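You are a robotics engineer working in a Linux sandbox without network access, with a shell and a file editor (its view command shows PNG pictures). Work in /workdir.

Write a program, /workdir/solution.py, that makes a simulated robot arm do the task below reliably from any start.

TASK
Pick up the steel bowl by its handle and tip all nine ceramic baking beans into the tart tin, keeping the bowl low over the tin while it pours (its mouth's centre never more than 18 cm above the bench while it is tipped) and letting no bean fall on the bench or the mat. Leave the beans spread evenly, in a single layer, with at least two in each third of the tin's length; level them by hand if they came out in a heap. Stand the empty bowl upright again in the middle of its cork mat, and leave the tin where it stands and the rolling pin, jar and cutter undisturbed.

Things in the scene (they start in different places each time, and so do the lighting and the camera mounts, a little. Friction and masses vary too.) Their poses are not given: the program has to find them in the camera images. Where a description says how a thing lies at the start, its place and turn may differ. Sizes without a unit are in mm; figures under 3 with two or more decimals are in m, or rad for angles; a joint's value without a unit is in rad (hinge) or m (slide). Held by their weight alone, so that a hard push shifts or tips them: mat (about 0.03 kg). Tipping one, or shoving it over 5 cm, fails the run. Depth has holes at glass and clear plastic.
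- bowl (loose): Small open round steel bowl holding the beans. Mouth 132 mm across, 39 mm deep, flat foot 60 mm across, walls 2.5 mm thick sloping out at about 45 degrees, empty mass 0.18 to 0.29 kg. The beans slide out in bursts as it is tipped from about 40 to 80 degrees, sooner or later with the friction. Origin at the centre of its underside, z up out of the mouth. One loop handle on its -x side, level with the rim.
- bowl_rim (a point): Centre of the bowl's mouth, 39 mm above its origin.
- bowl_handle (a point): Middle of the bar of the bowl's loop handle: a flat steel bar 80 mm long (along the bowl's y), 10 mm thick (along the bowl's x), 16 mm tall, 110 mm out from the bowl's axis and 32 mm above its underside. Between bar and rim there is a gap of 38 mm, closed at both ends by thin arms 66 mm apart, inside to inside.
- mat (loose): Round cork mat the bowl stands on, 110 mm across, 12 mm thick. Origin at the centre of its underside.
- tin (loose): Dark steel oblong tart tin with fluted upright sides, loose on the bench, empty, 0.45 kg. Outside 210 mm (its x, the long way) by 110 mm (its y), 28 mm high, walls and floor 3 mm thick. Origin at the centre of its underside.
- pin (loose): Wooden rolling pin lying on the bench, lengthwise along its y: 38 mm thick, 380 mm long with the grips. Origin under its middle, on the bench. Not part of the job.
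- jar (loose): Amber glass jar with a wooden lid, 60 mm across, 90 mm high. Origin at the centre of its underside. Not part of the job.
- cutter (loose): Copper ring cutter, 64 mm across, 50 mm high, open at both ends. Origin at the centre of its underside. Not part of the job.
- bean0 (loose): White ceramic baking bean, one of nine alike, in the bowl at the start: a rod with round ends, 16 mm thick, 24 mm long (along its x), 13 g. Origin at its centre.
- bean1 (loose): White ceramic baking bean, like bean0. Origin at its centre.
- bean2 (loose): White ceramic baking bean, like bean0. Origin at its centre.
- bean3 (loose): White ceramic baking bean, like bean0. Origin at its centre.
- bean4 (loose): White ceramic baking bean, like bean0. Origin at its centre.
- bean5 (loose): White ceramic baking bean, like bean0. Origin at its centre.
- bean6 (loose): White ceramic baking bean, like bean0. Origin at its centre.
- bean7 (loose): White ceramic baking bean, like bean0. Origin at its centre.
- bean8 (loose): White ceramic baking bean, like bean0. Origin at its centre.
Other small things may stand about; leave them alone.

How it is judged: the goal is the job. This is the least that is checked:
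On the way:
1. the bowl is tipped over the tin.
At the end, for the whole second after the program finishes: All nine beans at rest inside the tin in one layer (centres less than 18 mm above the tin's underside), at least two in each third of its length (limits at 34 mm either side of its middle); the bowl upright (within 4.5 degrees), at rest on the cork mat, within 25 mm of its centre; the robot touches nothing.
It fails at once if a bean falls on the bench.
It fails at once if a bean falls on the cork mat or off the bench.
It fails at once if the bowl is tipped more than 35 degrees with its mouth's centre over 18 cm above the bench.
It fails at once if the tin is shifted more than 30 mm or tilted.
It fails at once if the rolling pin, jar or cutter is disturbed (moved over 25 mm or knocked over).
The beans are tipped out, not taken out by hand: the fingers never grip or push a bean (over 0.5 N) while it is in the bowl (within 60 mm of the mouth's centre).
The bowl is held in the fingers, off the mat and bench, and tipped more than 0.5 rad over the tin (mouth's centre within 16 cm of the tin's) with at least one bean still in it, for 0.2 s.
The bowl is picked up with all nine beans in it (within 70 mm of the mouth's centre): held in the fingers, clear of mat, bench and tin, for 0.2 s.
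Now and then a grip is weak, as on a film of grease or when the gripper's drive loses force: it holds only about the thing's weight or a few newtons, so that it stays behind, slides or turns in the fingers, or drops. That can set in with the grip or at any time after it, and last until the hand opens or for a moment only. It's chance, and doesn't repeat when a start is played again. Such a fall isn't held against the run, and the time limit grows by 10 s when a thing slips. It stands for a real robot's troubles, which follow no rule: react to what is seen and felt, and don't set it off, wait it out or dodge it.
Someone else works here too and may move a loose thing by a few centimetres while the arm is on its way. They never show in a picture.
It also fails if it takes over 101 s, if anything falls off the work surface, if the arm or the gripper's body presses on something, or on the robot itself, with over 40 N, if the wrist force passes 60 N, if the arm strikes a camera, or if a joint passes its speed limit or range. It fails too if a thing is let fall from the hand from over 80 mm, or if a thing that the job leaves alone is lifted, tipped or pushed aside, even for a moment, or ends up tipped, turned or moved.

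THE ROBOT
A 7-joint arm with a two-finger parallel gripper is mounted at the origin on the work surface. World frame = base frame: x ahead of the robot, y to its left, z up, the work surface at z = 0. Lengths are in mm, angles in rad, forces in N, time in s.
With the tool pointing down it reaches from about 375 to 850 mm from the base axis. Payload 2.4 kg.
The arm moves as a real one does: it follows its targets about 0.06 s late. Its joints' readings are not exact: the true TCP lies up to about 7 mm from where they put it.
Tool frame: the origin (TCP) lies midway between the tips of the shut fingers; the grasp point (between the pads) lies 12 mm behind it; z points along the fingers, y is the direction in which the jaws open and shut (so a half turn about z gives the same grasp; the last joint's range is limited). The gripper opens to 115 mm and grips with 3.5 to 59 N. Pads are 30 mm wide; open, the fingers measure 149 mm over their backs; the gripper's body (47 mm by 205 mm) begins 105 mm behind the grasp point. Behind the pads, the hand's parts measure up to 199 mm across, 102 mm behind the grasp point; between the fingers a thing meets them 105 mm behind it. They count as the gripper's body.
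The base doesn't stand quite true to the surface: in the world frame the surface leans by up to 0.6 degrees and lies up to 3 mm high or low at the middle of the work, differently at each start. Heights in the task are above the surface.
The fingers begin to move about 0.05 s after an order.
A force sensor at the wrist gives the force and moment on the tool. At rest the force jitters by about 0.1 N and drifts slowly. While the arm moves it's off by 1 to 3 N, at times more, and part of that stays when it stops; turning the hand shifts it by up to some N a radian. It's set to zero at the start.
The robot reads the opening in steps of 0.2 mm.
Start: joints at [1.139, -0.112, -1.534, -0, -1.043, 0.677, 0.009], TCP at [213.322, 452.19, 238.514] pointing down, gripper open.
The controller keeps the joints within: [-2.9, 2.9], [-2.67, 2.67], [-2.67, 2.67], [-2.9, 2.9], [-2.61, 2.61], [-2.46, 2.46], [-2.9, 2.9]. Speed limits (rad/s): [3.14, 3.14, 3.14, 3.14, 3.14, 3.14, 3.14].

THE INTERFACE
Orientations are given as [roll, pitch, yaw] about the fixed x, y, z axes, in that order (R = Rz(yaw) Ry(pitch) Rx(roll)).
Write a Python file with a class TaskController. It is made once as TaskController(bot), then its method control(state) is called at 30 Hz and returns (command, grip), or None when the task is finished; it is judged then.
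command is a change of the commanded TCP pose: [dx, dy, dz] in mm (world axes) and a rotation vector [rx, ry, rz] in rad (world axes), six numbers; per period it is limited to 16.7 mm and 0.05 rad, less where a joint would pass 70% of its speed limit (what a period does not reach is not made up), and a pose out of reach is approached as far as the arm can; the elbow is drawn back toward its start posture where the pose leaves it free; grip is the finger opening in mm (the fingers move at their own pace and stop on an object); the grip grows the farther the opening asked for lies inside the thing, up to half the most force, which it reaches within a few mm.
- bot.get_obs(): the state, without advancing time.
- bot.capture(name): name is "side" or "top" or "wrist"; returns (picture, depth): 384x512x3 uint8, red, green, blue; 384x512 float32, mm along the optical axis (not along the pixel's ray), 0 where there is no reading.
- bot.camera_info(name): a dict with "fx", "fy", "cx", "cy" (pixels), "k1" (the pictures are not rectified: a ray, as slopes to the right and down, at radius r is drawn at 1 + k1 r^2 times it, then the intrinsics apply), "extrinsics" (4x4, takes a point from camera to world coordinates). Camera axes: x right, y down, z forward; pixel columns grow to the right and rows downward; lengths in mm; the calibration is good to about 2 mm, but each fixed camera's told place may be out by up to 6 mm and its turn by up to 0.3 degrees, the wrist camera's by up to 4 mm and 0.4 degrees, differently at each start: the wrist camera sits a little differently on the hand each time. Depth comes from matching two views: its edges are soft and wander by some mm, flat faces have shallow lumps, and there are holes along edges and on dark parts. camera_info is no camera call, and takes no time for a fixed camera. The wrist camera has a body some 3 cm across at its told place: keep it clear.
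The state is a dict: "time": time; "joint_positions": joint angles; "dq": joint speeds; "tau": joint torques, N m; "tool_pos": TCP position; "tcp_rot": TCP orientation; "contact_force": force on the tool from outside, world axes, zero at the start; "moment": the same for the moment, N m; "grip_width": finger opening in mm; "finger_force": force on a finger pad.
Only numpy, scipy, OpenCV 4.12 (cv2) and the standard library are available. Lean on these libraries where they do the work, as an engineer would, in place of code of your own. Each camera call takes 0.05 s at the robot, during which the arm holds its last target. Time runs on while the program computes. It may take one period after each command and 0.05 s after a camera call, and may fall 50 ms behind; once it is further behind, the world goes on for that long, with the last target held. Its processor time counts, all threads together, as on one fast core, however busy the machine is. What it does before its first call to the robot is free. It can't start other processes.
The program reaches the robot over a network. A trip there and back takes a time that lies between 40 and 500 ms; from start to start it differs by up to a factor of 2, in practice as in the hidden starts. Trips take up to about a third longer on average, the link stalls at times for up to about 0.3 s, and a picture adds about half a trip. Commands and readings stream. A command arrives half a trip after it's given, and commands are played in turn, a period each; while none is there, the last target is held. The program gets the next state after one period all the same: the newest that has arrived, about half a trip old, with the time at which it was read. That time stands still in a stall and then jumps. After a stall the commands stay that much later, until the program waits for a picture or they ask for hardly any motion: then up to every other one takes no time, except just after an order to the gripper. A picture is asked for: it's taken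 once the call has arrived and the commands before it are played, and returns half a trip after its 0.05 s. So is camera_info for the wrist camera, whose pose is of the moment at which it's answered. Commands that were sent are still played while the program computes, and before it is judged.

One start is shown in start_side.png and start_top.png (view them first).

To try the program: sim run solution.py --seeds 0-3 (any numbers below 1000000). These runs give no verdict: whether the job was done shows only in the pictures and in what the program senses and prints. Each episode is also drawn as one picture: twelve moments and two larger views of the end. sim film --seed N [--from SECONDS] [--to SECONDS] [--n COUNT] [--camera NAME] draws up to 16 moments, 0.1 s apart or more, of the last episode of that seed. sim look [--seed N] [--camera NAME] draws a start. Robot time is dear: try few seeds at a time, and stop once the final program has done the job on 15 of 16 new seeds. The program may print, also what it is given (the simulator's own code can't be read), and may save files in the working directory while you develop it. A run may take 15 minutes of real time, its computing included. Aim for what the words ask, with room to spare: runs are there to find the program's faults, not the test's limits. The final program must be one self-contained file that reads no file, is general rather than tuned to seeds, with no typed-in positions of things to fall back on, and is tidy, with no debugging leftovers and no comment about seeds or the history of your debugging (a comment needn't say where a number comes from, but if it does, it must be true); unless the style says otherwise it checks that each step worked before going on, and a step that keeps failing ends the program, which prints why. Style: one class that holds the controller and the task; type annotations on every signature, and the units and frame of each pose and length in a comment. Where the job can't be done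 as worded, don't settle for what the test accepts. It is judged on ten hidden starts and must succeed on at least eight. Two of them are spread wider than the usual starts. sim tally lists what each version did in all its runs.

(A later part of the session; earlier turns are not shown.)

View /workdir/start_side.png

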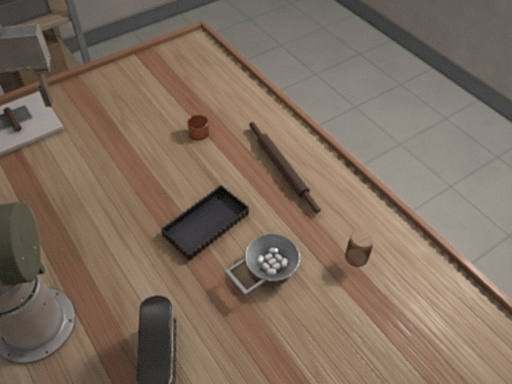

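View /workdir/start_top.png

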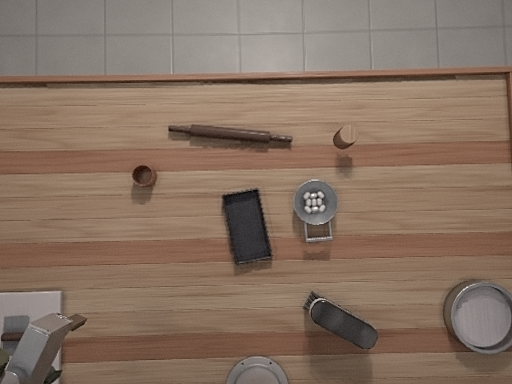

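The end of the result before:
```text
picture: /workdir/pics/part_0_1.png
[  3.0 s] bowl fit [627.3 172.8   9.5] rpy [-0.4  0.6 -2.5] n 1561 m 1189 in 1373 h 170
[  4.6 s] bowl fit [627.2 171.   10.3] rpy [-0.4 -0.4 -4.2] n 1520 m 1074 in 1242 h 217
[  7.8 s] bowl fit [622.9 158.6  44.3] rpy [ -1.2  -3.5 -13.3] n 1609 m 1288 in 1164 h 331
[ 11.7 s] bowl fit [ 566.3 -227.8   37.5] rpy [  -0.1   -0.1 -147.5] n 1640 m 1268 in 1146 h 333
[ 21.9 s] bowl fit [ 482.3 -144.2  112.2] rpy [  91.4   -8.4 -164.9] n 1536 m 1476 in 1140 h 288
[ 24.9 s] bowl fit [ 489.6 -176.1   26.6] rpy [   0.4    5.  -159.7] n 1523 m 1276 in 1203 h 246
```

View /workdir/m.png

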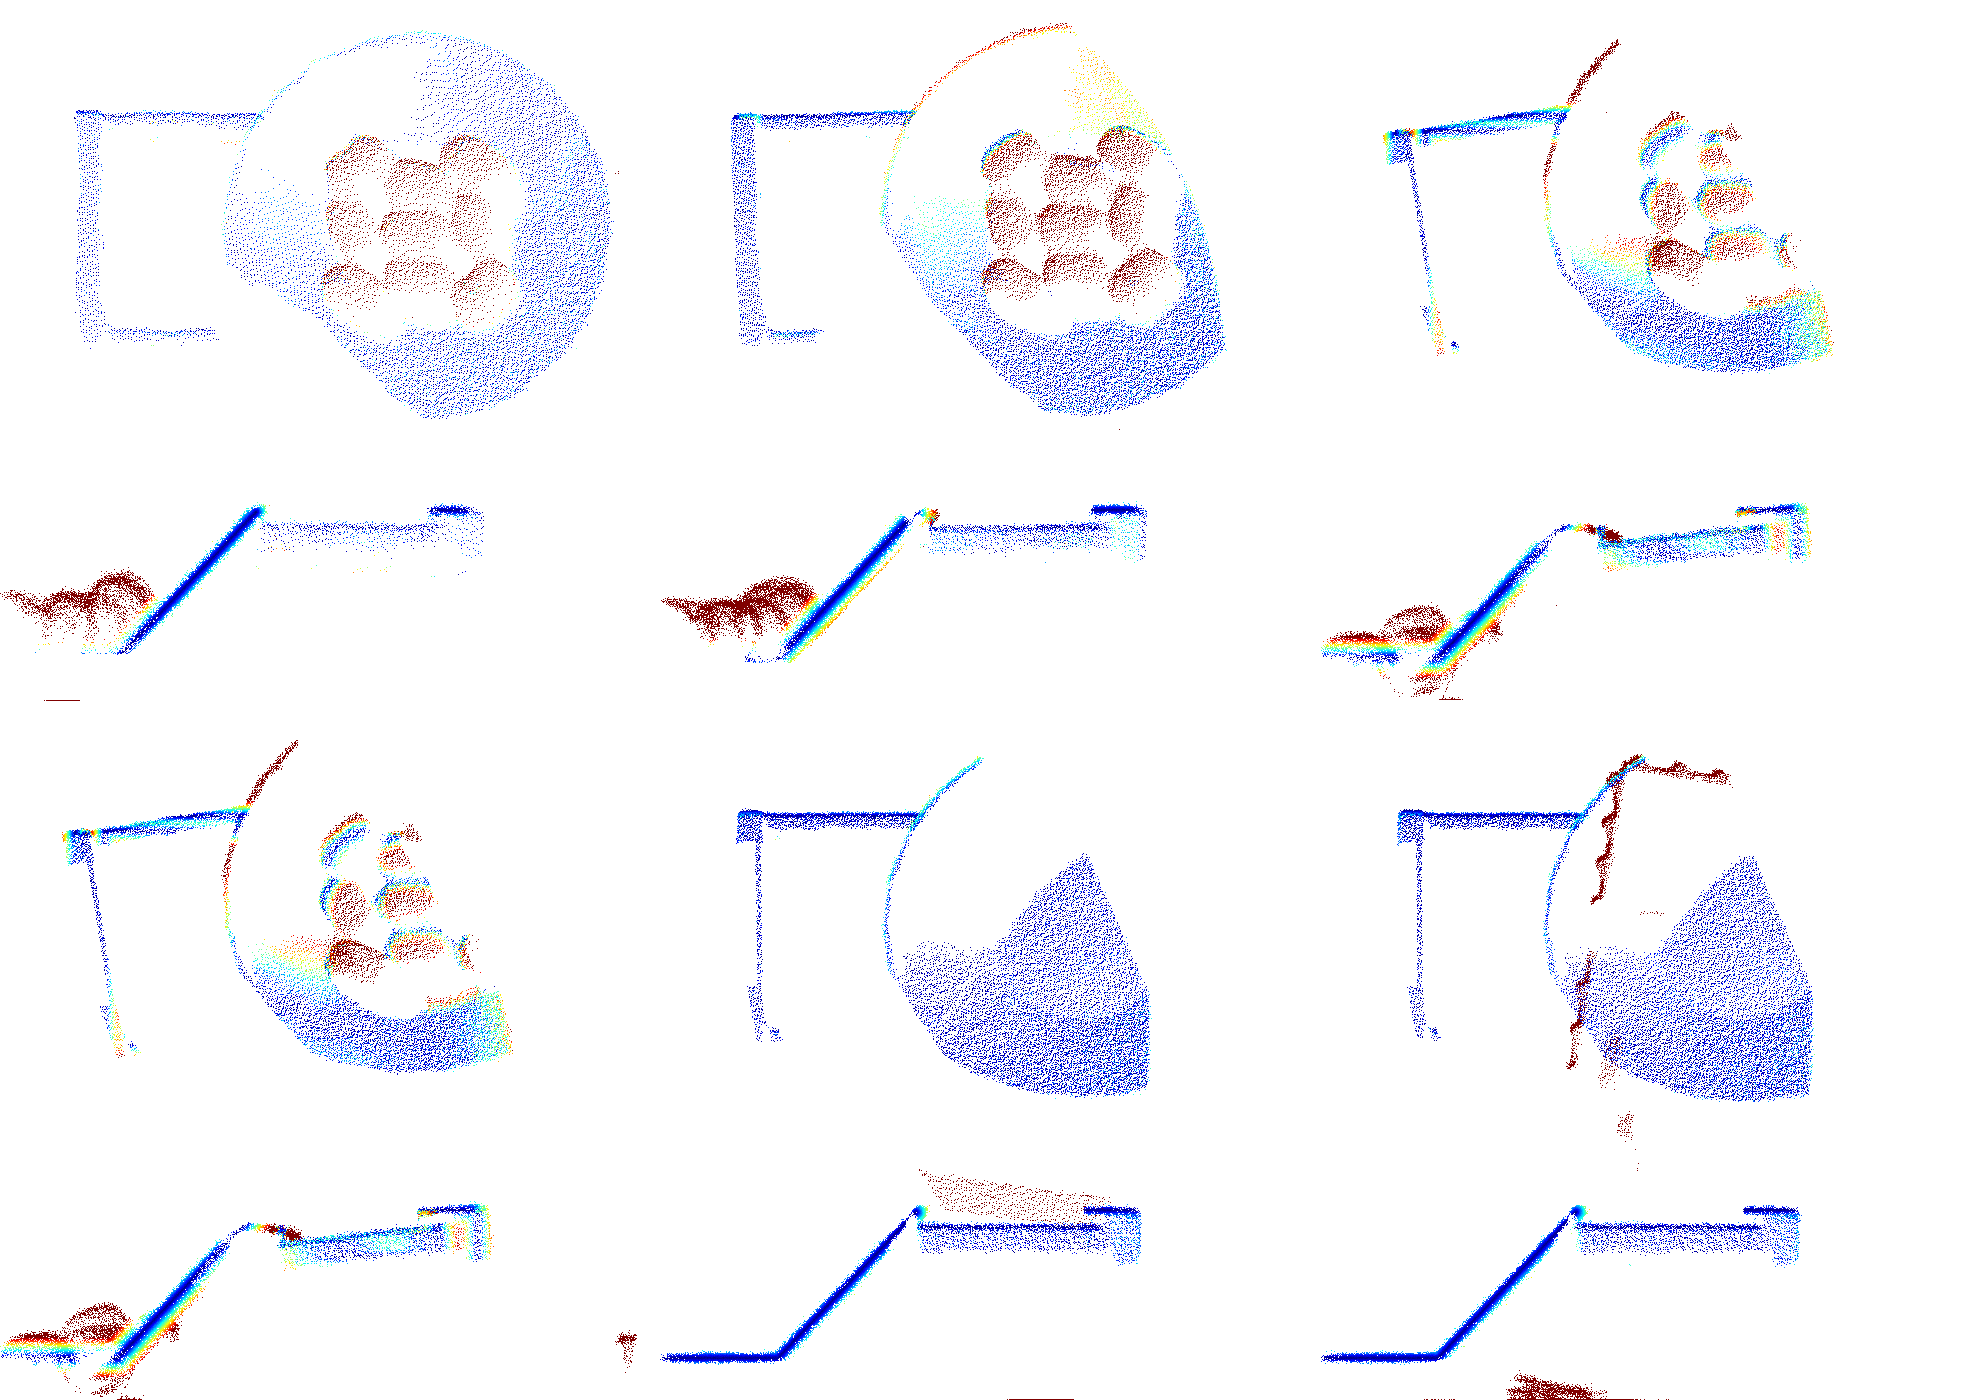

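```bash
cd /workdir; cp solution.py dev/v1.py; python3 - <<'E'
s=open('solution.py').read()
head=s[:s.index('    # ------------------------------------------------------------------ motion')]
head=head.replace('''GRASP_DEPTH = 24.0     # mm that the finger tips reach past the middle of the bar
BAR_OPENING = 31.0     # mm between the pads while one finger enters the handle's loop
POUR_CLEARANCE = 8.0   # mm between the bowl's lowest point and the top of the tin
POUR_MODE = 0.0
''','''THIRD = 34.0                         # the tin's thirds meet this far either side of its middle

# Beans (mm): a bean is every point within BEAN_RADIUS of a line 2 * BEAN_CORE long.
BEAN_COUNT, BEAN_RADIUS, BEAN_CORE = 9, 8.0, 4.0

# Hand, in the tool frame (mm).
FINGER_HALF = np.array([15.5, 8.5])  # half of one finger's width (x) and thickness (y)
PAD_THICKNESS, PAD_LENGTH = 9.0, 63.0
HAND_POINTS = np.array([[0, y, z] for y in (-85, -45, 0, 45, 85) for z in (-140, -185)]
                       + [[0, 0, -40], [0, 0, -85], [0, 0, -260], [-76, 23, -193.0]])

# Handling the bowl.
GRASP_DEPTH = 24.0     # mm that the finger tips reach past the middle of the bar
BAR_OPENING = 31.0     # mm between the pads while one finger enters the handle's loop
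CARRY_HEIGHT = 41.0    # mm, height of the bowl's underside on its way
WALL_CLEARANCE = 8.0   # mm between the tipped bowl and the tin's wall
LIP_HEIGHT = 26.0      # mm, the lowest that the bowl dips into the tin
FULL_TIP = 1.55        # rad
SWEEP_TIPS = (0.85, 1.3)   # rad, tips between which the lip is drawn back along the tin
SWEEP = (40.0, -66.0)      # mm from the tin's middle, in the pouring direction

# Levelling.
TIP_HEIGHT = 6.5       # mm, height of the finger tips at a bean on the tin's floor
HOVER_HEIGHT = 38.0    # mm, height of the finger tips between beans
''').replace('MAT_RADIUS, MAT_HEIGHT = 55.0, 12.0\n\nTHIRD','MAT_RADIUS, MAT_HEIGHT = 55.0, 12.0\nTHIRD')
head=head.replace('''        self.lenses: dict[str, tuple[Array, Array]] = {}
        self.shifts = {"top": np.zeros(3), "side": np.zeros(3), "wrist": np.zeros(3)}
''','''        self.rays: dict[str, Array] = {}    # per camera: each pixel's ray, camera frame, z = 1
        self.mounts: dict[str, Array] = {}  # per camera: its pose (the wrist's in the tool frame)
''').replace('''        self.obstacles = np.zeros''','''        self.held_width = 0.0               # finger opening on the bar, mm
        self.emptied = False
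        self.obstacles = np.zeros''')
body='''    # ------------------------------------------------------------------ motion

    def _wait(self, seconds: float) -> Steps:
        for _ in range(round(seconds * RATE)):
            yield np.zeros(6)

    def _glide(self, poses: list[Array], speed: float, turn: float = 1.0,
               stop: Optional[Callable[[], bool]] = None, ease: float = 0.35) -> Steps:
        """Move the TCP through `poses` at up to `speed` mm/s and `turn` rad/s.

        The path is smoothed over `ease` seconds.  Returns False if `stop` cut the move short.
        """
        path = np.array([self.target, *poses])
        rotations = Rotation.from_matrix(path[:, :3, :3])
        quats = rotations.as_quat()
        quats[1:] *= np.cumprod(np.sign(np.sum(quats[1:] * quats[:-1], axis=1)))[:, None]
        spans = np.maximum(np.linalg.norm(np.diff(path[:, :3, 3], axis=0), axis=1) / speed,
                           (rotations[1:] * rotations[:-1].inv()).magnitude() / turn)
        knots = np.r_[0.0, np.cumsum(spans + 1e-4)] * RATE
        window = np.hanning(round(ease * RATE) + 2)[1:-1]
        ticks = np.arange(2 - len(window), np.ceil(knots[-1]) + len(window))
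        samples = np.array([np.convolve(np.interp(ticks, knots, column), window / window.sum(), "valid")
                            for column in np.c_[path[:, :3, 3], quats].T]).T
        for position, rotation in zip(samples[:, :3], Rotation.from_quat(samples[:, 3:]).as_matrix()):
            if stop is not None and stop():
                return False
            command = np.r_[position - self.target[:3, 3],
                            Rotation.from_matrix(rotation @ self.target[:3, :3].T).as_rotvec()]
            self.target = np.block([[rotation, position[:, None]], [np.array([0, 0, 0, 1.0])]])
            yield command
        return True

    def _travel(self, pose: Array, speed: float = 300.0) -> Steps:
        """Move the empty hand straight to `pose`, turning it the way the last joint's range allows."""
        shares = np.linspace(0.0, 1.0, 9)[1:, None]
        start, end = self._inverse(np.array([self.target, pose]))
        path = np.tile(pose, (len(shares), 1, 1))
        path[:-1, :3, :3] = self._forward(start + shares * (end - start))[2][:-1]
        path[:, :3, 3] = self.target[:3, 3] + shares * (pose[:3, 3] - self.target[:3, 3])
        yield from self._glide(list(path), speed, 1.25)

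    def _backed_off(self, pose: Array, distance: float) -> Array:
        """A TCP pose drawn back by `distance` mm along its fingers."""
        return self._shifted(pose, -distance * pose[:3, 2])

    def _bump_guard(self, limit: float) -> Callable[[], bool]:
        """A test for whether something pushes the tool up by `limit` N more than it does now."""
        start = self.state["contact_force"][2]
        return lambda: bool(self.state["contact_force"][2] - start > limit)

    def _open(self, opening: float) -> Steps:
        """Order `opening` mm and wait until the fingers are there."""
        self.opening = opening
        for _ in range(round(1.5 * RATE)):
            yield np.zeros(6)
            if self.state["grip_width"] > opening - 1.5:
                break

    def _close(self, opening: float) -> Steps:
        """Order `opening` mm; returns whether the fingers came to rest on something before that."""
        self.opening = opening
        for _ in range(round(1.2 * RATE)):
            yield np.zeros(6)
            if self.state["finger_force"] > 3.0 or self.state["grip_width"] < opening + 1.0:
                break
        yield from self._wait(0.15)
        return self.state["grip_width"] > opening + 1.0

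    # ------------------------------------------------------------------ seeing

    def _look(self, camera: str) -> View:
        """Take a picture, with the arm at rest, and return it as a cloud.

        "points": world positions (mm), "heights": above the bench (mm), "grey": brightness,
        "sharp": not on a depth edge, "bench": (a, b, c) of the bench's plane z = a x + b y + c.
        """
        picture, depth = self.bot.capture(camera)
        self.state = self.bot.get_obs()
        carrier = self._tool_pose() if camera == "wrist" else np.eye(4)
        if camera not in self.rays:
            info = self.bot.camera_info(camera)
            matrix = np.array([[info["fx"], 0, info["cx"]], [0, info["fy"], info["cy"]], [0, 0, 1.0]])
            pixels = np.indices(depth.shape, dtype=np.float32)[::-1].reshape(2, -1).T
            slopes = cv2.undistortPoints(pixels[:, None].copy(), matrix, np.array([info["k1"], 0, 0, 0]))
            self.rays[camera] = np.c_[slopes[:, 0], np.ones(depth.size)]
            self.mounts[camera] = np.linalg.inv(carrier) @ info["extrinsics"]
        points = self._world(carrier @ self.mounts[camera], self.rays[camera] * depth.reshape(-1, 1))
        filled = np.where(depth > 0, depth, cv2.medianBlur(depth, 3))
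        sharp = cv2.morphologyEx(filled, cv2.MORPH_GRADIENT, np.ones((3, 3))) < 0.03 * depth
        keep = (depth.ravel() > 0) & (points[:, 2] > -30.0)
        points = points[keep]
        bench = self._fit_bench(points[::23])
        return {"points": points, "heights": points[:, 2] - points[:, :2] @ bench[:2] - bench[2],
                "grey": cv2.cvtColor(picture, cv2.COLOR_RGB2GRAY).ravel()[keep],
                "sharp": sharp.ravel()[keep], "bench": bench}

    def _look_from_wrist(self) -> Steps:
        """Let the arm come to rest and return the wrist camera's view."""
        yield from self._wait(0.2)
        view = self._look("wrist")
        gap = np.linalg.inv(self.target) @ self._tool_pose()
        drifted = np.linalg.norm(gap[:3, 3]) > 1.2 or Rotation.from_matrix(gap[:3, :3]).magnitude() > 0.006
        if drifted and np.abs(self.state["dq"]).max() < 0.03:
            self.target = self._tool_pose()
        return view

    def _look_from_afar(self) -> list[View]:
        """Both fixed cameras' views, lined up with the wrist camera's on the bowl where it shows."""
        views = []
        for camera in ("top", "side"):
            view = self._look(camera)
            seen = self._fit_bowl(view, self.bowl, far=True)
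            shift = np.zeros(3) if seen is None else self.bowl[:3, 3] - seen[:3, 3]
            self._say(f"shift {camera} {shift.round(1)}")
            if np.linalg.norm(shift) < 25.0:
                self.mounts[camera][:2, 3] += shift[:2]
                view["points"][:, :2] += shift[:2]
            views.append(view)
        return views

    def _calibrate_wrist(self) -> None:
        """Correct the wrist camera's place on the hand by where it sees the wide open fingers."""
        view = self._look("wrist")
        points = self._local(self._tool_pose(), view["points"][view["sharp"] & (view["heights"] > 100.0)])
        error = np.zeros(3)
        for slack in (6.0, 3.0):
            x, y, z = (points - error).T
            out = np.abs(y) - self.state["grip_width"] / 2  # mm from the pad's face into the finger
            flank = (np.abs(x + FINGER_HALF[0]) < slack) & (np.abs(out - 8.0) < 6.0) & (np.abs(z + 40.0) < 15.0)
            inner = (np.abs(out - PAD_THICKNESS) < slack) & (np.abs(x) < 8.0) & (np.abs(z + 76.0) < 6.0)
            heel = (np.abs(z + PAD_LENGTH) < slack) & (np.abs(out - 5.0) < 2.5) & (np.abs(np.abs(x) - 9.0) < 3.0)
            faces = [x[flank], y[inner & (y > 0)], y[inner & (y < 0)], z[heel]]
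            if min(len(face) for face in faces) < 15:
                return
            near, left, right, back = (np.median(face) for face in faces)
            error += [near + FINGER_HALF[0], (left + right) / 2, back + PAD_LENGTH]
        self._say(f"wrist error {error.round(2)} {[len(f) for f in faces]} {left - right - self.state['grip_width']:.2f}")
        self.mounts["wrist"][:3, 3] -= error

    @staticmethod
    def _fit_bench(points: Array) -> Array:
        """(a, b, c) of the plane z = a x + b y + c (mm, world) through the points near z = 0."""
        points = points[(np.abs(points[:, 2]) < 22.0) & (np.hypot(points[:, 0], points[:, 1]) < 950.0)]
        if len(points) < 50:
            return np.zeros(3)
        terms = np.c_[points[:, :2], np.ones(len(points))]
        plane = np.array([0.0, 0.0, np.median(points[:, 2])])
        for band in (9.0, 5.0, 3.0, 2.0):
            near = np.abs(terms @ plane - points[:, 2]) < band
            plane = np.linalg.lstsq(terms[near], points[near, 2], rcond=None)[0]
        return plane

    @staticmethod
    def _bench_z(view: View, place: Array) -> float:
        """World z (mm) of the bench at the world x, y of `place`."""
        return float(view["bench"] @ [place[0], place[1], 1.0])

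    @staticmethod
    def _thin(points: Array, count: int) -> Array:
        return points[::max(1, len(points) // count)]

    @staticmethod
    def _robust_fit(residuals: Callable[[Array], Array], start: Any, scales: tuple[float, ...]) -> Array:
        """Least squares that ignores residuals well beyond each of `scales` (mm) in turn."""
        for scale in scales:
            offset = np.asarray(start, float) - 5.0  # the solver's first step is as long as its start
            start = offset + least_squares(lambda x: residuals(offset + x), start - offset, loss="arctan",
                                           f_scale=scale, max_nfev=12, ftol=1e-3).x
        return start

    def _search(self, view: View, low: float, high: float, outline: Callable[[Array], Array],
                yaws: Array) -> Array:
        """Pose on the bench at which a thin `outline` best matches what is `low` to `high` mm tall.

        `outline` gives the signed distance (mm) from x, y in the thing's frame to that outline.
        """
        cell, corner, size = 5.0, np.array([200.0, -700.0]), np.array([160, 280])
        cells = np.round((view["points"][:, :2] - corner) / cell).astype(int)
        chosen = (view["heights"] > low) & (view["heights"] < high) & np.all((cells >= 0) & (cells < size), 1)
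        grid = np.zeros(size, np.float32)
        grid[tuple(cells[chosen].T)] = 1.0
        offsets = np.stack(np.mgrid[-28:29, -28:29], -1) * cell
        best = (-np.inf, np.eye(4))
        for yaw in yaws:
            distance = np.abs(outline(offsets @ self._pose(0.0, yaw)[:2, :2]))
            on, off = distance < 5.0, (distance > 12.0) & (distance < 22.0)
            kernel = (on / on.sum() - off / off.sum()).astype(np.float32)
            score = cv2.filter2D(grid, -1, kernel, borderType=cv2.BORDER_CONSTANT)
            peak = np.unravel_index(score.argmax(), score.shape)
            if score[peak] > best[0]:
                place = corner + cell * np.array(peak)
                best = score[peak], self._pose([*place, self._bench_z(view, place)], yaw)
        return best[1]

    def _handle_distance(self, points: Array) -> Array:
        """Signed distance (mm) from points in the bowl's frame to its handle."""
        mirrored = np.c_[points[:, 0], np.abs(points[:, 1]), points[:, 2]]
        return np.minimum(self._box_distance(points - BAR_CENTRE, BAR_HALF),
                          self._box_distance(mirrored - STRUT_CENTRE, STRUT_HALF))

    def _bowl_distance(self, points: Array) -> Array:
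        """Distance (mm) from points in the bowl's frame to its inside surface or its handle."""
        radius, z = np.hypot(points[:, 0], points[:, 1]), points[:, 2]
        distance = np.abs(self._handle_distance(points))
        for (r0, z0), (dr, dz) in zip(BOWL_PROFILE, np.diff(BOWL_PROFILE, axis=0)):
            along = np.clip(((radius - r0) * dr + (z - z0) * dz) / (dr * dr + dz * dz), 0.0, 1.0)
            distance = np.minimum(distance, np.hypot(radius - r0 - along * dr, z - z0 - along * dz))
        return distance

    def _off_hand(self, points: Array) -> Array:
        """Which world points are not on the fingers or the gripper's body."""
        x, y, z = self._local(self._tool_pose(), points).T
        out = np.abs(y) - self.state["grip_width"] / 2
        fingers = (np.abs(x) < 20.0) & (out > -2.0) & (out < 22.0) & (z < 6.0)
        return ~(fingers | (np.abs(x) < 40.0) & (np.abs(y) < 115.0) & (z < -95.0))

    def _bowl_points(self, view: View, guess: Array, far: bool) -> Array:
        """World points of a view that may lie on a bowl near `guess`."""
        chosen = (view["heights"] > 17.0) & (view["sharp"] | far)
        points = view["points"][chosen]
        points = points[np.linalg.norm(self._local(guess, points) - [-20.0, 0.0, 25.0], axis=1) < 150.0]
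        return self._thin(points[self._off_hand(points)], 1200)

    def _align_bowl(self, points: Array, pose: Array, scales: tuple[float, ...], free: int) -> Array:
        """Move `pose` onto world `points`, in the first `free` of x, y, z, yaw, roll and pitch."""
        def moved(change: Array) -> Array:
            x, y, z, yaw, roll, pitch = np.r_[change, np.zeros(6 - free)]
            step = np.eye(4)
            step[:3, :3] = Rotation.from_rotvec(np.array([roll, pitch, yaw]) / 100.0).as_matrix()
            step[:3, 3] = [x, y, z]
            return pose @ step

        for scale in scales:
            local = self._local(pose, points)
            among_beans = (np.hypot(local[:, 0], local[:, 1]) < 46.0) & (local[:, 2] < 29.0)
            used = points[~among_beans] if scale > 2.0 else points
            if len(used) > 20:
                pose = moved(self._robust_fit(lambda change: self._bowl_distance(self._local(moved(change), used)),
                                              np.zeros(free), (scale,)))
        return pose

    def _bowl_support(self, points: Array, pose: Array, slack: float) -> tuple[float, int]:
        """The share of the points in the bowl's upper wall that lie on it, and how many are on the handle."""
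        local = self._local(pose, points)
        radius = np.hypot(local[:, 0], local[:, 1])
        matched = self._bowl_distance(local) < slack
        wall = (radius > 46.0) & (radius < RIM_RADIUS - 3.0) & (local[:, 2] > 5.0) & (local[:, 2] < 55.0)
        return np.sum(matched & wall) / max(wall.sum(), 100), int(np.sum(matched & (radius > RIM_RADIUS + 8.0)))

    def _fit_bowl(self, view: View, guess: Array, far: bool = False) -> Optional[Array]:
        """The bowl's pose, close to `guess`; None if the view does not bear that out.

        A `far` camera's view is only good for the bowl's position, not for its turn.
        """
        points = self._bowl_points(view, guess, far)
        if len(points) < 200:
            return None
        pose = self._align_bowl(points, guess, (10.0, 4.0), 3) if far else \\
            self._align_bowl(points, guess, (5.0, 2.5, 1.5), 6)
        share, on_handle = self._bowl_support(points, pose, 5.0 if far else 2.5)
        self._say(f"bowl fit {pose[:3,3].round(1)} rpy {Rotation.from_matrix(pose[:3,:3]).as_euler('xyz',degrees=True).round(1)} n {len(points)} share {share:.2f} h {on_handle}")
        return pose if share > 0.7 and (far or on_handle >= 20) else None

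    def _turn_to_handle(self, points: Array, pose: Array) -> Array:
        """`pose` turned about the bowl's axis so that its handle lies on the most world points."""
        local = self._local(pose, points)
        local = local[np.hypot(local[:, 0], local[:, 1]) > RIM_RADIUS + 8.0]
        turns = [self._pose(0.0, yaw) for yaw in np.radians(np.arange(0, 360, 4))]
        return pose @ max(turns, key=lambda turn: np.sum(np.maximum(
            0.0, 6.0 - np.abs(self._handle_distance(self._local(turn, local))))))

    def _find_bowl(self, view: View) -> Optional[Array]:
        """The bowl's pose in a wrist view, even if it has been moved or has fallen askew."""
        pose = self._fit_bowl(view, self.bowl)
        if pose is not None:
            return pose
        points = self._bowl_points(view, self.bowl, False)
        high = self._bowl_points({**view, "heights": view["heights"] - TIN_HEIGHT + 14.0}, self.bowl, False)
        if len(high) < 100:
            return None
        middle = np.median(high, axis=0)
        starts = [self._pose(middle, yaw, tilt) @ self._pose([0.0, 0.0, -30.0]) for yaw, tilt in
                  [(0.0, 0.0)] + [(yaw, 0.6) for yaw in np.arange(5) * 0.4 * np.pi]]
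        for start in starts:
            pose = self._align_bowl(self._thin(points, 400), start, (20.0, 8.0, 2.0), 6)
            pose = self._fit_bowl(view, self._turn_to_handle(points, pose))
            if pose is not None:
                return pose
        return None

    def _fit_tin(self, views: list[View]) -> bool:
        """Update the tin's pose from the top of its wall; False if too little of it shows."""
        points = []
        for view in views:
            wall = view["points"][(view["heights"] > 13.0) & (view["heights"] < TIN_HEIGHT + 4.0)]
            near = self._box_distance(self._local(self.tin, wall)[:, :2], TIN_WALL) < 55.0
            points.append(self._thin(wall[near], 900))
        points = np.vstack(points)
        if len(points) < 60:
            return False

        def placed(place: Array) -> Array:
            return self._pose([place[0], place[1], self._bench_z(views[0], place)], place[2] / 100.0)

        def residuals(place: Array) -> Array:
            return self._box_distance(self._local(placed(place), points)[:, :2], TIN_WALL)

        start = np.array([*self.tin[:2, 3], 100.0 * self._yaw(self.tin)])
        place = min((self._robust_fit(residuals, start, scales) for scales in ((5.0, 2.5), (30.0, 12.0, 5.0, 2.5))),
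                    key=lambda fit: np.minimum(np.abs(residuals(fit)), 4.0).sum())
        wall = self._local(placed(place), points[np.abs(residuals(place)) < 4.0])
        sectors = np.histogram(np.arctan2(wall[:, 1], wall[:, 0] / 2), 16, (-np.pi, np.pi))[0]
        self._say(f"tin fit {placed(place)[:3,3].round(1)} yaw {np.degrees(place[2]/100):.1f} {sectors}")
        if np.sum(sectors >= 4) < 9:
            return False
        self.tin = placed(place)
        return True

    def _fit_mat(self, views: list[View]) -> bool:
        """Update the mat's place from its top and the bare bench round it; False if it is hidden."""
        tops, bare = [], []
        for view in views:
            near = view["sharp"] & (np.linalg.norm(view["points"][:, :2] - self.mat[:2, 3], axis=1) < 110.0)
            tops.append(self._thin(view["points"][near & (np.abs(view["heights"] - MAT_HEIGHT) < 3.0), :2], 500))
            bare.append(self._thin(view["points"][near & (view["heights"] < 3.0), :2], 1500))
        tops, bare = np.vstack(tops), np.vstack(bare)
        if len(tops) < 150:
            return False

        def residuals(centre: Array) -> Array:
            return np.r_[np.maximum(0.0, np.linalg.norm(tops - centre, axis=1) - MAT_RADIUS + 2.0),
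                         np.maximum(0.0, MAT_RADIUS + 2.0 - np.linalg.norm(bare - centre, axis=1)),
                         0.2 * (centre - self.mat[:2, 3])]

        centre = self._robust_fit(residuals, self.mat[:2, 3], (25.0, 8.0, 3.0))
        self._say(f"mat fit {centre.round(1)} was {self.mat[:2,3].round(1)} n {len(tops)} in {np.mean(residuals(centre)[:len(tops)] < 4.0):.2f}")
        if np.mean(residuals(centre)[:len(tops)] < 4.0) < 0.6:
            return False
        self.mat[:2, 3] = centre
        return True

    def _beans_in_bowl(self, view: View) -> bool:
        """Whether a wrist view shows something standing proud of the bowl's inside."""
        points = self._local(self.bowl, view["points"][view["sharp"] & (view["heights"] > 8.0)])
        radius = np.hypot(points[:, 0], points[:, 1])
        proud = points[:, 2] - np.interp(radius, *BOWL_PROFILE.T)
        return bool(np.sum((radius < 58.0) & (proud > 8.0) & (proud < 30.0)) > 60)

    def _survey(self) -> None:
        """Find the bowl, the tin and the obstacles from the top camera."""
        top = self._look("top")
        self.tin = self._search(top, 9.0, 34.0, lambda xy: self._box_distance(xy, TIN_WALL),
                                np.radians(np.arange(0, 180, 6)))
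        guess = self._search(top, 36.0, 62.0, lambda xy: np.linalg.norm(xy, axis=-1) - 58.0, np.zeros(1))
        bowl = self._fit_bowl(top, self._shifted(guess, [0.0, 0.0, MAT_HEIGHT]), far=True)
        if bowl is None or not self._fit_tin([top]):
            raise RuntimeError("the bowl or the tin cannot be found")
        self.bowl = self._turn_to_handle(self._bowl_points(top, bowl, True), bowl)
        self.mat = self._shifted(self.bowl, [0.0, 0.0, -MAT_HEIGHT])
        points = top["points"][(top["heights"] > 14.0) & top["sharp"]]
        points = np.unique(np.round(points / 10.0), axis=0) * 10.0
        arm = self._forward(np.array([self.state["joint_positions"]]))[0][0]
        arm = np.vstack([np.linspace(start, end, 6) for start, end in itertools.pairwise(arm)])
        self.obstacles = points[(cKDTree(arm).query(points)[0] > 150.0)
                                & (self._bowl_distance(self._local(self.bowl, points)) > 28.0)
                                & (self._box_distance(self._local(self.tin, points)[:, :2], TIN_WALL) > 22.0)]

    # ------------------------------------------------------------------ planning the pour

    def _grasp(self, flip: float, lean: float) -> Array:
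        """TCP pose in the bowl's frame: jaws across the bar, fingers pointing `lean` toward its +y."""
        grasp = self._pose(0.0, roll=lean) @ self._pose(0.0, flip * np.pi / 2, np.pi)
        grasp[:3, 3] = BAR_CENTRE + GRASP_DEPTH * grasp[:3, 2]
        return grasp

    def _pour_pose(self, plan: Plan, tip: float) -> Array:
        """The bowl's pose when it is tipped by `tip` over the tin, as low as it can safely be.

        It tips toward plan["heading"] (from the tin's x axis), over the plan["side"] of its y axis.
        """
        pose = self._pose(0.0, plan["heading"] - plan["side"] * np.pi / 2, -plan["side"] * tip)
        lip = self._world(pose, [0.0, plan["side"] * RIM_RADIUS, RIM_Z])
        along = np.sign(np.cos(plan["heading"])) * np.interp(tip, SWEEP_TIPS, SWEEP)
        pose[:2, 3] = [along, -20.0 * np.sin(plan["heading"])] - lip[:2]
        shell = self._world(pose, BOWL_SHELL)
        inset = -self._box_distance(shell[:, :2], TIN_INSIDE)
        least = np.interp(inset, [WALL_CLEARANCE, 2.0 * WALL_CLEARANCE], [TIN_HEIGHT + WALL_CLEARANCE, LIP_HEIGHT])
        pose[2, 3] = max(np.max(least - shell[:, 2]), CARRY_HEIGHT - 100.0 * tip)
        return self.tin @ pose

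    def _carry_path(self, start: Array, end: Array, z: float) -> list[Array]:
        """Upright bowl poses at world `z` (mm) from above `start` to above `end`."""
        turn = self._wrap(self._yaw(end) - self._yaw(start))
        return [self._pose([*(start[:2, 3] + share * (end[:2, 3] - start[:2, 3])), z],
                           self._yaw(start) + share * turn) for share in np.linspace(0.0, 1.0, 6)]

    def _bowl_stages(self, plan: Plan) -> list[Array]:
        """Poses that the bowl passes through from where it stands, to check a plan on."""
        z = self.tin[2, 3] + CARRY_HEIGHT + plan["raise"]
        if self.emptied:
            return [self.bowl, *self._carry_path(self.bowl, self._pose(self.mat[:3, 3], self._yaw(self.bowl)), z)]
        pours = [self._pour_pose(plan, tip) for tip in (0.0, *SWEEP_TIPS, FULL_TIP)]
        return [self.bowl, *self._carry_path(self.bowl, pours[0], z), *pours[1:]]

    def _plan(self) -> Plan:
        """The grasp, carrying height and pouring direction that leave the arm the most room."""
        routes = [{"side": side, "heading": end + skew, "skew": skew, "raise": extra}
                  for side, end, skew, extra in itertools.product(
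                      (1.0, -1.0), (0.0, np.pi), (0.0, -0.5, 0.5), (0.0, 30.0))]
        grips = [{"flip": flip, "lean": lean} for flip in (1.0, -1.0) for lean in (0.0, 0.42, 0.65)]
        plans = [{**route, **grip} for route in routes for grip in grips]
        bowls = np.repeat([self._bowl_stages(route) for route in routes], len(grips), axis=0)
        tools = bowls @ np.array([self._grasp(p["flip"], p["side"] * p["lean"]) for p in plans])[:, None]
        joints = [self._inverse(tools[:, 0])]
        for stage in range(1, tools.shape[1]):
            joints.append(self._inverse(tools[:, stage], joints[-1]))
        joints = np.stack(joints, 1)
        arm = self._forward(joints.reshape(-1, 7))[0].reshape(*joints.shape[:2], 8, 3)
        tree = cKDTree(self.obstacles)

        def gap(poses: Array, points: Array) -> Array:
            placed = points @ poses[..., :3, :3].swapaxes(-1, -2) + poses[..., None, :3, 3]
            return tree.query(placed, distance_upper_bound=80.0)[0].min(axis=(1, 2))

        # Each margin is 0 at the limit and 1 where there is room enough.
        margins = {
            "joint range": (JOINT_LIMITS - np.abs(joints)).min(axis=(1, 2)) / 0.35,
            "reach": (905.0 - np.linalg.norm(arm[:, :, 5] - arm[:, :, 1], axis=-1)).min(1) / 50.0,
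            "own base": (np.linalg.norm(arm[:, :, 5, :2], axis=-1) - 200.0).min(1) / 100.0,
            "wrist height": (arm[:, :, 4:6, 2].min(axis=(1, 2)) - 200.0) / 80.0,
            "hand": (gap(tools, HAND_POINTS) - 30.0) / 30.0,
            "bowl": (gap(bowls[::len(grips), 1:], BOWL_SHELL[::3]).repeat(len(grips)) - 5.0) / 20.0,
        }
        cost = sum(10.0 * np.maximum(0.0, 1.0 - margin) ** 2 for margin in margins.values())
        cost += 0.3 * np.abs(np.diff(joints, axis=1)).max(axis=2).sum(axis=1)
        cost += [0.5 * (p["flip"] < 0) + 3.0 * abs(p["skew"]) + p["raise"] / 30.0 + p["lean"] * 0.5 for p in plans]
        best = int(np.argmin(cost))
        self._say(f"plan {plans[best]} cost {np.sort(cost)[:4].round(2)} { {k: round(float(m[best]), 2) for k, m in margins.items()} }")
        return plans[best]

    # ------------------------------------------------------------------ handling the bowl

    def _slipped(self) -> bool:
        """Whether the fingers no longer sit on the bar as they did when they took it."""
        return abs(self.state["grip_width"] - self.held_width) > 1.5 or self.state["finger_force"] < 15.0

    def _move_bowl(self, poses: list[Array], speed: float, turn: float = 0.9,
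                   stop: Optional[Callable[[], bool]] = None) -> Steps:
        """Move the held bowl through `poses`; False if it slips."""
        to_tool = np.linalg.inv(self.held)
        yield from self._glide([pose @ to_tool for pose in poses], speed, turn,
                               lambda: self._slipped() or (stop is not None and stop()), ease=0.5)
        self.bowl = self.target @ self.held
        return not self._slipped()

    def _check_hold(self) -> Steps:
        """Measure how the bowl sits in the hand; returns the view, or None if it is not held well."""
        view = yield from self._look_from_wrist()
        bowl = self._fit_bowl(view, self._tool_pose() @ self.held)
        if bowl is None or self._slipped():
            return None
        self.bowl, self.held = bowl, np.linalg.inv(self._tool_pose()) @ bowl
        bar = self._world(self.held, BAR_CENTRE)
        self._say(f"bar in tool {bar.round(1)} rot {Rotation.from_matrix(self.held[:3,:3]).as_euler('xyz',degrees=True).round(1)} w {self.state['grip_width']:.1f} ff {self.state['finger_force']:.1f}")
        return view if -bar[2] > GRASP_DEPTH - 8.0 else None

    def _pick_up(self, plan: Plan) -> Steps:
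        """Take the bowl by its handle and lift it; returns whether it is held."""
        grasp = self._grasp(plan["flip"], plan["side"] * plan["lean"])
        self.opening = BAR_OPENING
        yield from self._travel(self._backed_off(self.bowl @ grasp, 150.0))
        for _ in range(4):
            view = yield from self._look_from_wrist()
            bowl = self._find_bowl(view)
            if bowl is None:
                return False
            self.bowl = bowl
            ready = self._backed_off(bowl @ grasp, 60.0)
            if np.linalg.norm(ready[:3, 3] - self.target[:3, 3]) < 6.0:
                break
            yield from self._glide([ready], 160.0)
        else:
            return False
        if not (yield from self._glide([ready, bowl @ grasp], 70.0, stop=self._bump_guard(8.0))):
            return False
        self.held = np.linalg.inv(grasp)
        yield from self._close(0.0)
        self.held_width = self.state["grip_width"]
        if abs(self.held_width - 2.0 * BAR_HALF[0]) > 2.5:
            return False
        z = max(self._bench_z(view, bowl[:3, 3]) + CARRY_HEIGHT, bowl[2, 3] + 15.0)
        if not (yield from self._move_bowl([self._shifted(bowl, [0.0, 0.0, z - bowl[2, 3]])], 50.0)):
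            return False
        return (yield from self._check_hold()) is not None

    def _carry(self, goal: Array, z: float, speed: float) -> Steps:
        """Carry the bowl upright, at world `z` (mm), to above `goal`; returns the view there or None."""
        if not (yield from self._move_bowl(self._carry_path(self.bowl, goal, z), speed)):
            return None
        return (yield from self._check_hold())

    def _pour(self, plan: Plan) -> Steps:
        """Tip the beans along the tin and right the bowl again; returns whether it is still held."""
        start = self._pour_pose(plan, 0.0)
        view = yield from self._carry(start, max(self.bowl[2, 3], start[2, 3]) + plan["raise"], 170.0)
        if view is None:
            return False
        if not self._fit_tin([view, *self._look_from_afar()]):
            raise RuntimeError("the tin cannot be seen well enough to pour")
        for first, last, speed, turn in ((0.0, 0.68, 100.0, 0.6), (0.68, FULL_TIP, 70.0, 0.17), (FULL_TIP, 0.0, 150.0, 0.9)):
            self._say(f"tip {first} {last}")
            path = [self._pour_pose(plan, tip) for tip in np.linspace(first, last, 20)]
            if last < first:
                path = self._righting_path(plan)
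            if not (yield from self._move_bowl(path, speed, turn)):
                return False
            view = yield from self._check_hold()
            if view is None:
                return False
        self.emptied = not self._beans_in_bowl(view)
        return True

    def _righting_path(self, plan: Plan) -> list[Array]:
        """Bowl poses from fully tipped to upright, all clear above the tin's wall."""
        tipped = self._pour_pose(plan, FULL_TIP)
        path = []
        for back in np.linspace(0.0, FULL_TIP, 10):
            pose = tipped @ self._pose([0.0, 0.0, 30.0], roll=plan["side"] * back) @ self._pose([0.0, 0.0, -30.0])
            pose[2, 3] += self.tin[2, 3] + CARRY_HEIGHT - self._world(pose, BOWL_SHELL)[:, 2].min()
            path.append(pose)
        return path

    def _put_back(self, plan: Plan, yaw: float) -> Steps:
        """Stand the bowl, turned to `yaw`, on the middle of its mat; returns whether it got there."""
        self._fit_mat(self._look_from_afar())
        view = yield from self._carry(self._pose(self.mat[:3, 3], yaw), self.bowl[2, 3] + plan["raise"], 200.0)
        if view is None:
            return False
        self._fit_mat([view])
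        rest = self._pose([*self.mat[:2, 3], self._bench_z(view, self.mat[:3, 3]) + MAT_HEIGHT], yaw)
        above = self._shifted(rest, [0.0, 0.0, self.bowl[2, 3] - rest[2, 3]])
        if not (yield from self._move_bowl([above, self._shifted(rest, [0.0, 0.0, 5.0])], 70.0)):
            return False
        yield from self._move_bowl([self._shifted(rest, [0.0, 0.0, -2.5])], 14.0, stop=self._bump_guard(4.0))
        return True

    def _let_go(self) -> Steps:
        """Open the fingers, draw them out of the handle and find the bowl again; returns the view."""
        yield from self._open(max(BAR_OPENING, self.state["grip_width"]))
        yield from self._glide([self._backed_off(self.target, 60.0),
                                self._shifted(self._backed_off(self.target, 120.0), [0.0, 0.0, 30.0])], 160.0)
        view = yield from self._look_from_wrist()
        bowl = self._find_bowl(view)
        if bowl is None:
            raise RuntimeError("the bowl is lost")
        self.bowl = bowl
        return view

    def _bowl_is_back(self, view: View) -> bool:
        """Whether the bowl stands upright on the middle of its mat."""
        self._fit_mat([view])
        height = self.bowl[2, 3] - self._bench_z(view, self.bowl[:3, 3])
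        return bool(np.linalg.norm(self.bowl[:2, 3] - self.mat[:2, 3]) < 15.0
                    and abs(height - MAT_HEIGHT) < 4.0 and self._tilt(self.bowl) < 0.06)

    # ------------------------------------------------------------------ levelling the beans

    @staticmethod
    def _bean_cores(beans: Array) -> Array:
        """Both ends and the middle of each bean's core line, from rows (x, y, height, yaw, pitch)."""
        yaw, pitch = beans[:, 3], beans[:, 4]
        axes = np.c_[np.cos(yaw) * np.cos(pitch), np.sin(yaw) * np.cos(pitch), np.sin(pitch)]
        return beans[:, None, :3] + BEAN_CORE * np.array([-1.0, 0.0, 1.0])[:, None] * axes[:, None]

    def _bean_distance(self, bean: Array, points: Array) -> Array:
        """Signed distance (mm) from points to a bean's surface, both in the tin's frame."""
        _, centre, end = self._bean_cores(bean[None])[0]
        along = np.clip((points - centre) @ (end - centre) / BEAN_CORE ** 2, -1.0, 1.0)
        return np.linalg.norm(points - centre - np.outer(along, end - centre), axis=1) - BEAN_RADIUS

    def _find_beans(self, view: View) -> Array:
        """Beans as rows (x, y, height, yaw, pitch), in mm and rad in the tin's frame, highest first."""
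        raised = (view["heights"] > TIN_FLOOR + 7.0) & (view["heights"] < 50.0) & view["sharp"]
        points = np.c_[self._local(self.tin, view["points"][raised])[:, :2], view["heights"][raised]]
        inside = self._box_distance(points[:, :2], TIN_INSIDE) < -1.0
        if inside.sum() < 100:
            return np.zeros((0, 5))
        grey = view["grey"][raised]
        points = self._thin(points[inside & (grey > 0.5 * np.percentile(grey[inside], 85))], 2500)
        enough = len(points) / BEAN_COUNT / 4
        beans, left = [], points
        while len(beans) < BEAN_COUNT and len(left) > enough:
            patches = cKDTree(left).query(left, 12)[1]
            top = left[patches].mean(axis=1)[np.argmax(left[patches, 2].mean(axis=1))]
            patch = left[np.linalg.norm(left - top, axis=1) < 18.0]
            guesses = [np.array([top[0] + shift * np.cos(yaw), top[1] + shift * np.sin(yaw), top[2] - BEAN_RADIUS, yaw, 0.0])
                       for yaw in np.arange(6) * np.pi / 6 for shift in (-3.5, 0.0, 3.5)]
            guess = max(guesses, key=lambda g: np.maximum(0.0, 2.0 - np.abs(self._bean_distance(g, patch))).sum())
            scale = np.array([1.0, 1.0, 1.0, 0.2, 0.2])
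            bean = scale * self._robust_fit(lambda b: self._bean_distance(b * scale, patch), guess / scale, (1.2,))
            distance = self._bean_distance(bean, left)
            if np.sum(np.abs(distance) < 1.5) > enough:
                beans.append(bean)
                left = left[distance > 2.0]
            else:
                left = left[np.linalg.norm(left - top, axis=1) > 5.0]
        return np.array(beans).reshape(-1, 5)

    @staticmethod
    def _unevenness(beans: Array) -> float:
        """0 for three beans well within each third; 10 or more while a third lacks two or a bean rides up."""
        x = beans[beans[:, 2] < TIN_FLOOR + BEAN_RADIUS + 3.5, 0]
        counts = np.array([np.sum(x < -THIRD - 3.0), np.sum(np.abs(x) < THIRD - 3.0), np.sum(x > THIRD + 3.0)])
        return float(np.maximum(0, 3 - counts).sum() + 10 * np.maximum(0, 2 - counts).sum() + 10 * (len(beans) - len(x)))

    def _finger_room(self, hands: Array, beans: Array) -> Array:
        """Least gap (mm) from the fingers to the tin's wall and `beans`, for each of `hands`.

        A hand is a row (x, y, angle of the jaws' axis, opening), in mm and rad in the tin's frame.
        """
        cos, sin = np.cos(hands[:, 2:3]), np.sin(hands[:, 2:3])
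        span = hands[:, 3:] / 2 + 2 * FINGER_HALF[1]
        extent = np.c_[span * np.abs(cos) + FINGER_HALF[0] * np.abs(sin), span * np.abs(sin) + FINGER_HALF[0] * np.abs(cos)]
        room = (TIN_INSIDE - np.abs(hands[:, :2]) - extent).min(axis=1)
        if len(beans):
            x, y = (self._bean_cores(beans)[..., :2].reshape(-1, 2) - hands[:, None, :2]).transpose(2, 0, 1)
            across, along = y * cos - x * sin, np.abs(x * cos + y * sin)
            finger = self._box_distance(np.stack([across, along - span + FINGER_HALF[1]], -1), FINGER_HALF) - BEAN_RADIUS
            between = np.where(along < span, np.abs(across) - FINGER_HALF[0] + 3.0, np.inf)
            room = np.minimum(room, np.minimum(finger, between).min(axis=1))
        return room

    def _best_pick(self, bean: Array, others: Array) -> tuple[float, float, Array]:
        """The best hand (see _finger_room) to take `bean` with: its merit, its room (mm) and itself."""
        angle, aside, ahead, gap = np.array(list(itertools.product(
            np.radians(np.arange(-90, 90, 7.5)), (0, -3, 3, -6, 6, -8.5, 8.5, -10.5, 10.5), (0, -3, 3), (1.5, 3.0, 4.5)))).T
        opening = 2 * (BEAN_RADIUS + BEAN_CORE * np.abs(np.cos(angle - bean[3])) + gap + np.abs(ahead))
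        hands = np.c_[bean[0] + ahead * np.cos(angle) - aside * np.sin(angle),
                      bean[1] + ahead * np.sin(angle) + aside * np.cos(angle), angle, opening]
        room = np.minimum(self._finger_room(hands, others[others[:, 2] > bean[2] - 9.0]), gap)
        merit = np.minimum(room, 2.0) + 0.5 * room - 0.02 * aside ** 2 - 0.1 * np.abs(ahead) - 0.5 * np.abs(angle)
        best = np.argmax(merit)
        return merit[best], room[best], hands[best]

    def _best_place(self, pick: Array, third: int, others: Array) -> tuple[float, Array]:
        """The roomiest hand (see _finger_room) to set a bean down with in a third (-1, 0, 1), and its room."""
        x, y, angle = np.array(list(itertools.product(
            np.arange(-18.0, 19.0, 4.0), np.arange(-32.0, 33.0, 4.0), np.radians(np.arange(-90, 91, 15))))).T
        hands = np.c_[2 * THIRD * third + x, y, angle, np.full(len(x), pick[3])]
        room = self._finger_room(hands, others)
        apart = cKDTree(others[:, :2]).query(hands[:, :2])[0]
        best = np.argmax(np.minimum(room, 5.0) + 0.04 * apart - 0.06 * np.abs(x) - 1.0 * np.abs(angle - pick[2]))
        return room[best], hands[best]

    def _plan_move(self, beans: Array, failed: list[Array]) -> Optional[tuple[Array, Array, Array]]:
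        """The bean whose move evens out the spread best, with the hands that take it and set it down."""
        now = self._unevenness(beans)
        least_room = 1.0 if now >= 10 else 2.5
        moves = []
        for index, bean in enumerate(beans):
            others = np.delete(beans, index, axis=0)
            gains = {third: now - self._unevenness(np.vstack([others, [2 * THIRD * third, 0, TIN_FLOOR + BEAN_RADIUS, 0, 0]]))
                     for third in (-1, 0, 1)}
            if max(gains.values()) > 0:
                merit, room, pick = self._best_pick(bean, others)
                merit -= 2.0 * sum(np.linalg.norm(bean[:2] - place[:2]) < 6.0 for place in failed)
                if room >= least_room:
                    moves += [(merit + 0.3 * gain, bean, others, pick, third) for third, gain in gains.items() if gain > 0]
        for _, bean, others, pick, third in sorted(moves, key=lambda move: -move[0]):
            room, place = self._best_place(pick, third, others)
            if room >= least_room:
                self._say(f"move {bean.round(1)} merit {_:.1f} pick {pick.round(1)} place {place.round(1)} room {room:.1f}")
                return bean, pick, place
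        return None

    def _hand_pose(self, view: View, hand: Array, height: float, base_yaw: float) -> Array:
        """TCP pose, pointing down, for a hand (see _finger_room) with its tips at `height` mm."""
        place = self._world(self.tin, [hand[0], hand[1], 0.0])
        return self._pose([place[0], place[1], self._bench_z(view, place) + height], base_yaw + hand[2], np.pi)

    def _move_bean(self, view: View, bean: Array, pick: Array, place: Array, base_yaw: float) -> Steps:
        """Take a bean and set it down elsewhere in the tin; returns whether it was taken."""
        self.opening = pick[3]
        low = max(TIP_HEIGHT, bean[2] - 4.5)
        hover = HOVER_HEIGHT + low - TIP_HEIGHT
        yield from self._glide([self._hand_pose(view, pick, hover + 12.0, base_yaw),
                                self._hand_pose(view, pick, hover, base_yaw)], 200.0, 1.25)
        taken = yield from self._glide([self._hand_pose(view, pick, low, base_yaw)], 40.0, stop=self._bump_guard(5.0), ease=0.2)
        taken = taken and (yield from self._close(6.0))
        self._say(f"taken {taken} w {self.state['grip_width']:.1f} ff {self.state['finger_force']:.1f}")
        if taken:
            yield from self._glide([self._hand_pose(view, hand, height, base_yaw) for hand, height in
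                                    ((pick, hover), (place, hover), (place, 26.0))], 130.0, 1.25, ease=0.25)
            yield from self._glide([self._hand_pose(view, place, TIP_HEIGHT + 0.7, base_yaw)], 40.0,
                                   stop=self._bump_guard(5.0), ease=0.2)
            self._say(f"placed w {self.state['grip_width']:.1f} ff {self.state['finger_force']:.1f}")
        yield from self._open(pick[3])
        yield from self._glide([self._shifted(self.target, [0.0, 0.0, 36.0])], 130.0, ease=0.2)
        return taken

    def _level(self) -> Steps:
        """Move beans one by one until each third of the tin holds three, or no better can be done."""
        yaws = self._yaw(self.tin) + np.array([-0.5, 0.5]) * np.pi
        down = np.array([self._pose(self.tin[:3, 3], yaw, np.pi) for yaw in yaws])
        base_yaw = yaws[np.argmin(np.abs(self._inverse(down)[:, 6]))]
        failed: list[Array] = []
        while True:
            yield from self._travel(self._pose(self.tin[:3, 3] + [0.0, 0.0, 95.0], base_yaw, np.pi)
                                    @ self._pose([54.0, -23.0, 0.0]))
            view = yield from self._look_from_wrist()
            if not self._fit_tin([view]):
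                raise RuntimeError("the tin cannot be seen")
            beans = self._find_beans(view)
            self._say(f"beans {len(beans)} uneven {self._unevenness(beans)} x {np.sort(beans[:, 0]).round(0)} h {beans[:, 2].round(1)}")
            move = self._plan_move(beans, failed) if self.state["time"] < TIME_LIMIT - 10.0 else None
            if move is None:
                return
            if not (yield from self._move_bean(view, *move, base_yaw)):
                failed.append(move[0])

    # ------------------------------------------------------------------ the task

    def _task(self) -> Steps:
        self._survey()
        self._calibrate_wrist()
        for _ in range(5):
            plan = self._plan()
            held = yield from self._pick_up(plan)
            yaw = self._yaw(self.bowl)
            if held and not self.emptied:
                held = yield from self._pour(plan)
            if held:
                held = yield from self._put_back(plan, yaw)
            if not held:
                self._say(f"SLIP w {self.state['grip_width']:.1f} ff {self.state['finger_force']:.1f}")
            view = yield from self._let_go()
            self.emptied = not self._beans_in_bowl(view)
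            if self.emptied and self._bowl_is_back(view):
                break
        else:
            raise RuntimeError("the bowl could not be emptied and put back")
        yield from self._level()
'''
head=head.replace('''View = dict''','''Plan = dict[str, float]              # how to take and tip the bowl, see TaskController._plan
View = dict''').replace('''BAR_CENTRE, BAR_HALF''','''BOWL_SHELL = np.array([[r * np.cos(a), r * np.sin(a), z]  # points on its outside
                       for r, z in np.linspace([FOOT_RADIUS, 0.0], [RIM_RADIUS, RIM_Z - 1.5], 6)
                       for a in np.arange(48) * np.pi / 24])
BAR_CENTRE, BAR_HALF''',1)
open('solution.py','w').write(head+body)
E
cd dev; cat > t2.py <<'E'
from lib import *
import time
r=load('r1755177');c=ctl(r);t=time.process_time();c._survey();print(time.process_time()-t);c._plan();print(time.process_time()-t)
B=c.bowl.copy()
for i,cap in enumerate(r['caps']):
    if cap[0]!='wrist': continue
    v=view(c,i);t=time.process_time()
    if cap[3]['time']<34:
        c.bowl=B if i<4 or cap[3]['time']>30 else c._tool_pose()@np.linalg.inv(c._grasp(-1,-.45))
        c.bowl=c._find_bowl(v);print(c._beans_in_bowl(v))
        if i>=4 and cap[3]['time']<30:print(c._world(np.linalg.inv(c._tool_pose())@c.bowl,[-110,0,32]))
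        c.mat=B.copy();c._fit_mat([v])
    else:
        c._fit_tin([v]);b=c._find_beans(v);print(b,c._unevenness(b));print(time.process_time()-t);c._plan_move(b,[])
        c.bot.i=i;c._calibrate_wrist()
    print(time.process_time()-t)
E
export OMP_NUM_THREADS=1 OPENBLAS_NUM_THREADS=1; python3 t2.py
```

```text
[  0.1 s] bowl fit [624.9 185.1   8.6] rpy [0. 0. 0.] n 1749 share 0.95 h 123
[  0.1 s] tin fit [ 486.  -103.9   -2.1] yaw 122.9 [15 16 26 20 23 31 12  8 11 18 35 25 18 35 21 16]
0.516160569
[  0.1 s] plan {'side': -1.0, 'heading': 0.0, 'skew': 0.0, 'raise': 0.0, 'flip': -1.0, 'lean': 0.65} cost [1.77 2.8  3.28 3.59] {'joint range': 1.84, 'reach': 2.8, 'own base': 2.78, 'wrist height': 1.17, 'hand': 1.19, 'bowl': 1.93}
0.6731667289999999
[  3.0 s] bowl fit [626.8 173.2   9.2] rpy [-0.2  0.7 -2.1] n 1241 share 1.00 h 134
True
[  3.0 s] mat fit [626.4 179.2] was [624.9 185.1] n 500 in 1.00
0.1099121879999998
[  4.6 s] bowl fit [625.7 174.    8. ] rpy [-0.1  0.8 -2.2] n 1240 share 1.00 h 169
True
[  4.6 s] mat fit [625.5 179.6] was [624.9 185.1] n 501 in 1.00
0.1350913829999998
[  7.8 s] bowl fit [622.  171.5  32.3] rpy [-0.1  2.9 -3.6] n 1292 share 1.00 h 283
True
[  1.43   3.3  -24.24]
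[  7.8 s] mat fit [625.5 179.4] was [624.9 185.1] n 504 in 1.00
0.1232151840000002
[ 11.7 s] bowl fit [ 577.3 -236.2   26. ] rpy [   1.9    6.  -137.4] n 1235 share 1.00 h 266
True
[  1.59   3.09 -24.06]
0.11121264999999969
[ 21.9 s] bowl fit [ 482.3 -144.2  112.1] rpy [  91.4   -8.3 -164.9] n 1262 share 1.00 h 267
False
[  1.39   3.27 -24.31]
0.146515575
[ 24.9 s] bowl fit [ 489.3 -176.2   26.6] rpy [   0.4    4.9 -159.9] n 1272 share 1.00 h 220
False
[  1.3    3.34 -24.15]
0.1542805989999998
[ 33.2 s] bowl fit [627.6 190.2   8.3] rpy [-0.2  0.8 -3.6] n 1278 share 1.00 h 155
False
[ 33.2 s] mat fit [625.6 179.1] was [624.9 185.1] n 544 in 1.00
0.12388426299999988
[ 35.5 s] tin fit [ 468.1 -121.1   -3.8] yaw 100.9 [22 39 45 40 33 49 37 22 21 27 52 41 38 48 25 27]
[[ -3.84 -43.21  10.87   0.01   0.05]
 [ 33.55 -21.08  10.67   0.29   0.  ]
 [ 65.73 -12.92  10.75   3.22   0.01]
 [-33.     5.87  10.8    1.92  -0.  ]
 [-47.64 -33.73  10.6    0.69   0.02]
 [ 13.86 -27.58  10.5    2.26  -0.06]
 [ 31.49  44.52  10.64   3.15   0.01]
 [  9.79  40.05  10.47   0.89  -0.06]
 [ 93.28 -37.52  10.52   1.48   0.06]] 13.0
0.3107991600000002
[ 35.5 s] move [-33.    5.9  10.8   1.9  -0. ] merit 7.5 pick [-33.    5.9   0.   27.7] place [-66.   28.    0.   27.7] room 5.1
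[ 35.5 s] wrist error [ 1.56  2.67 -0.  ] [1640, 519, 936, 716] 17.25
0.473677463
```

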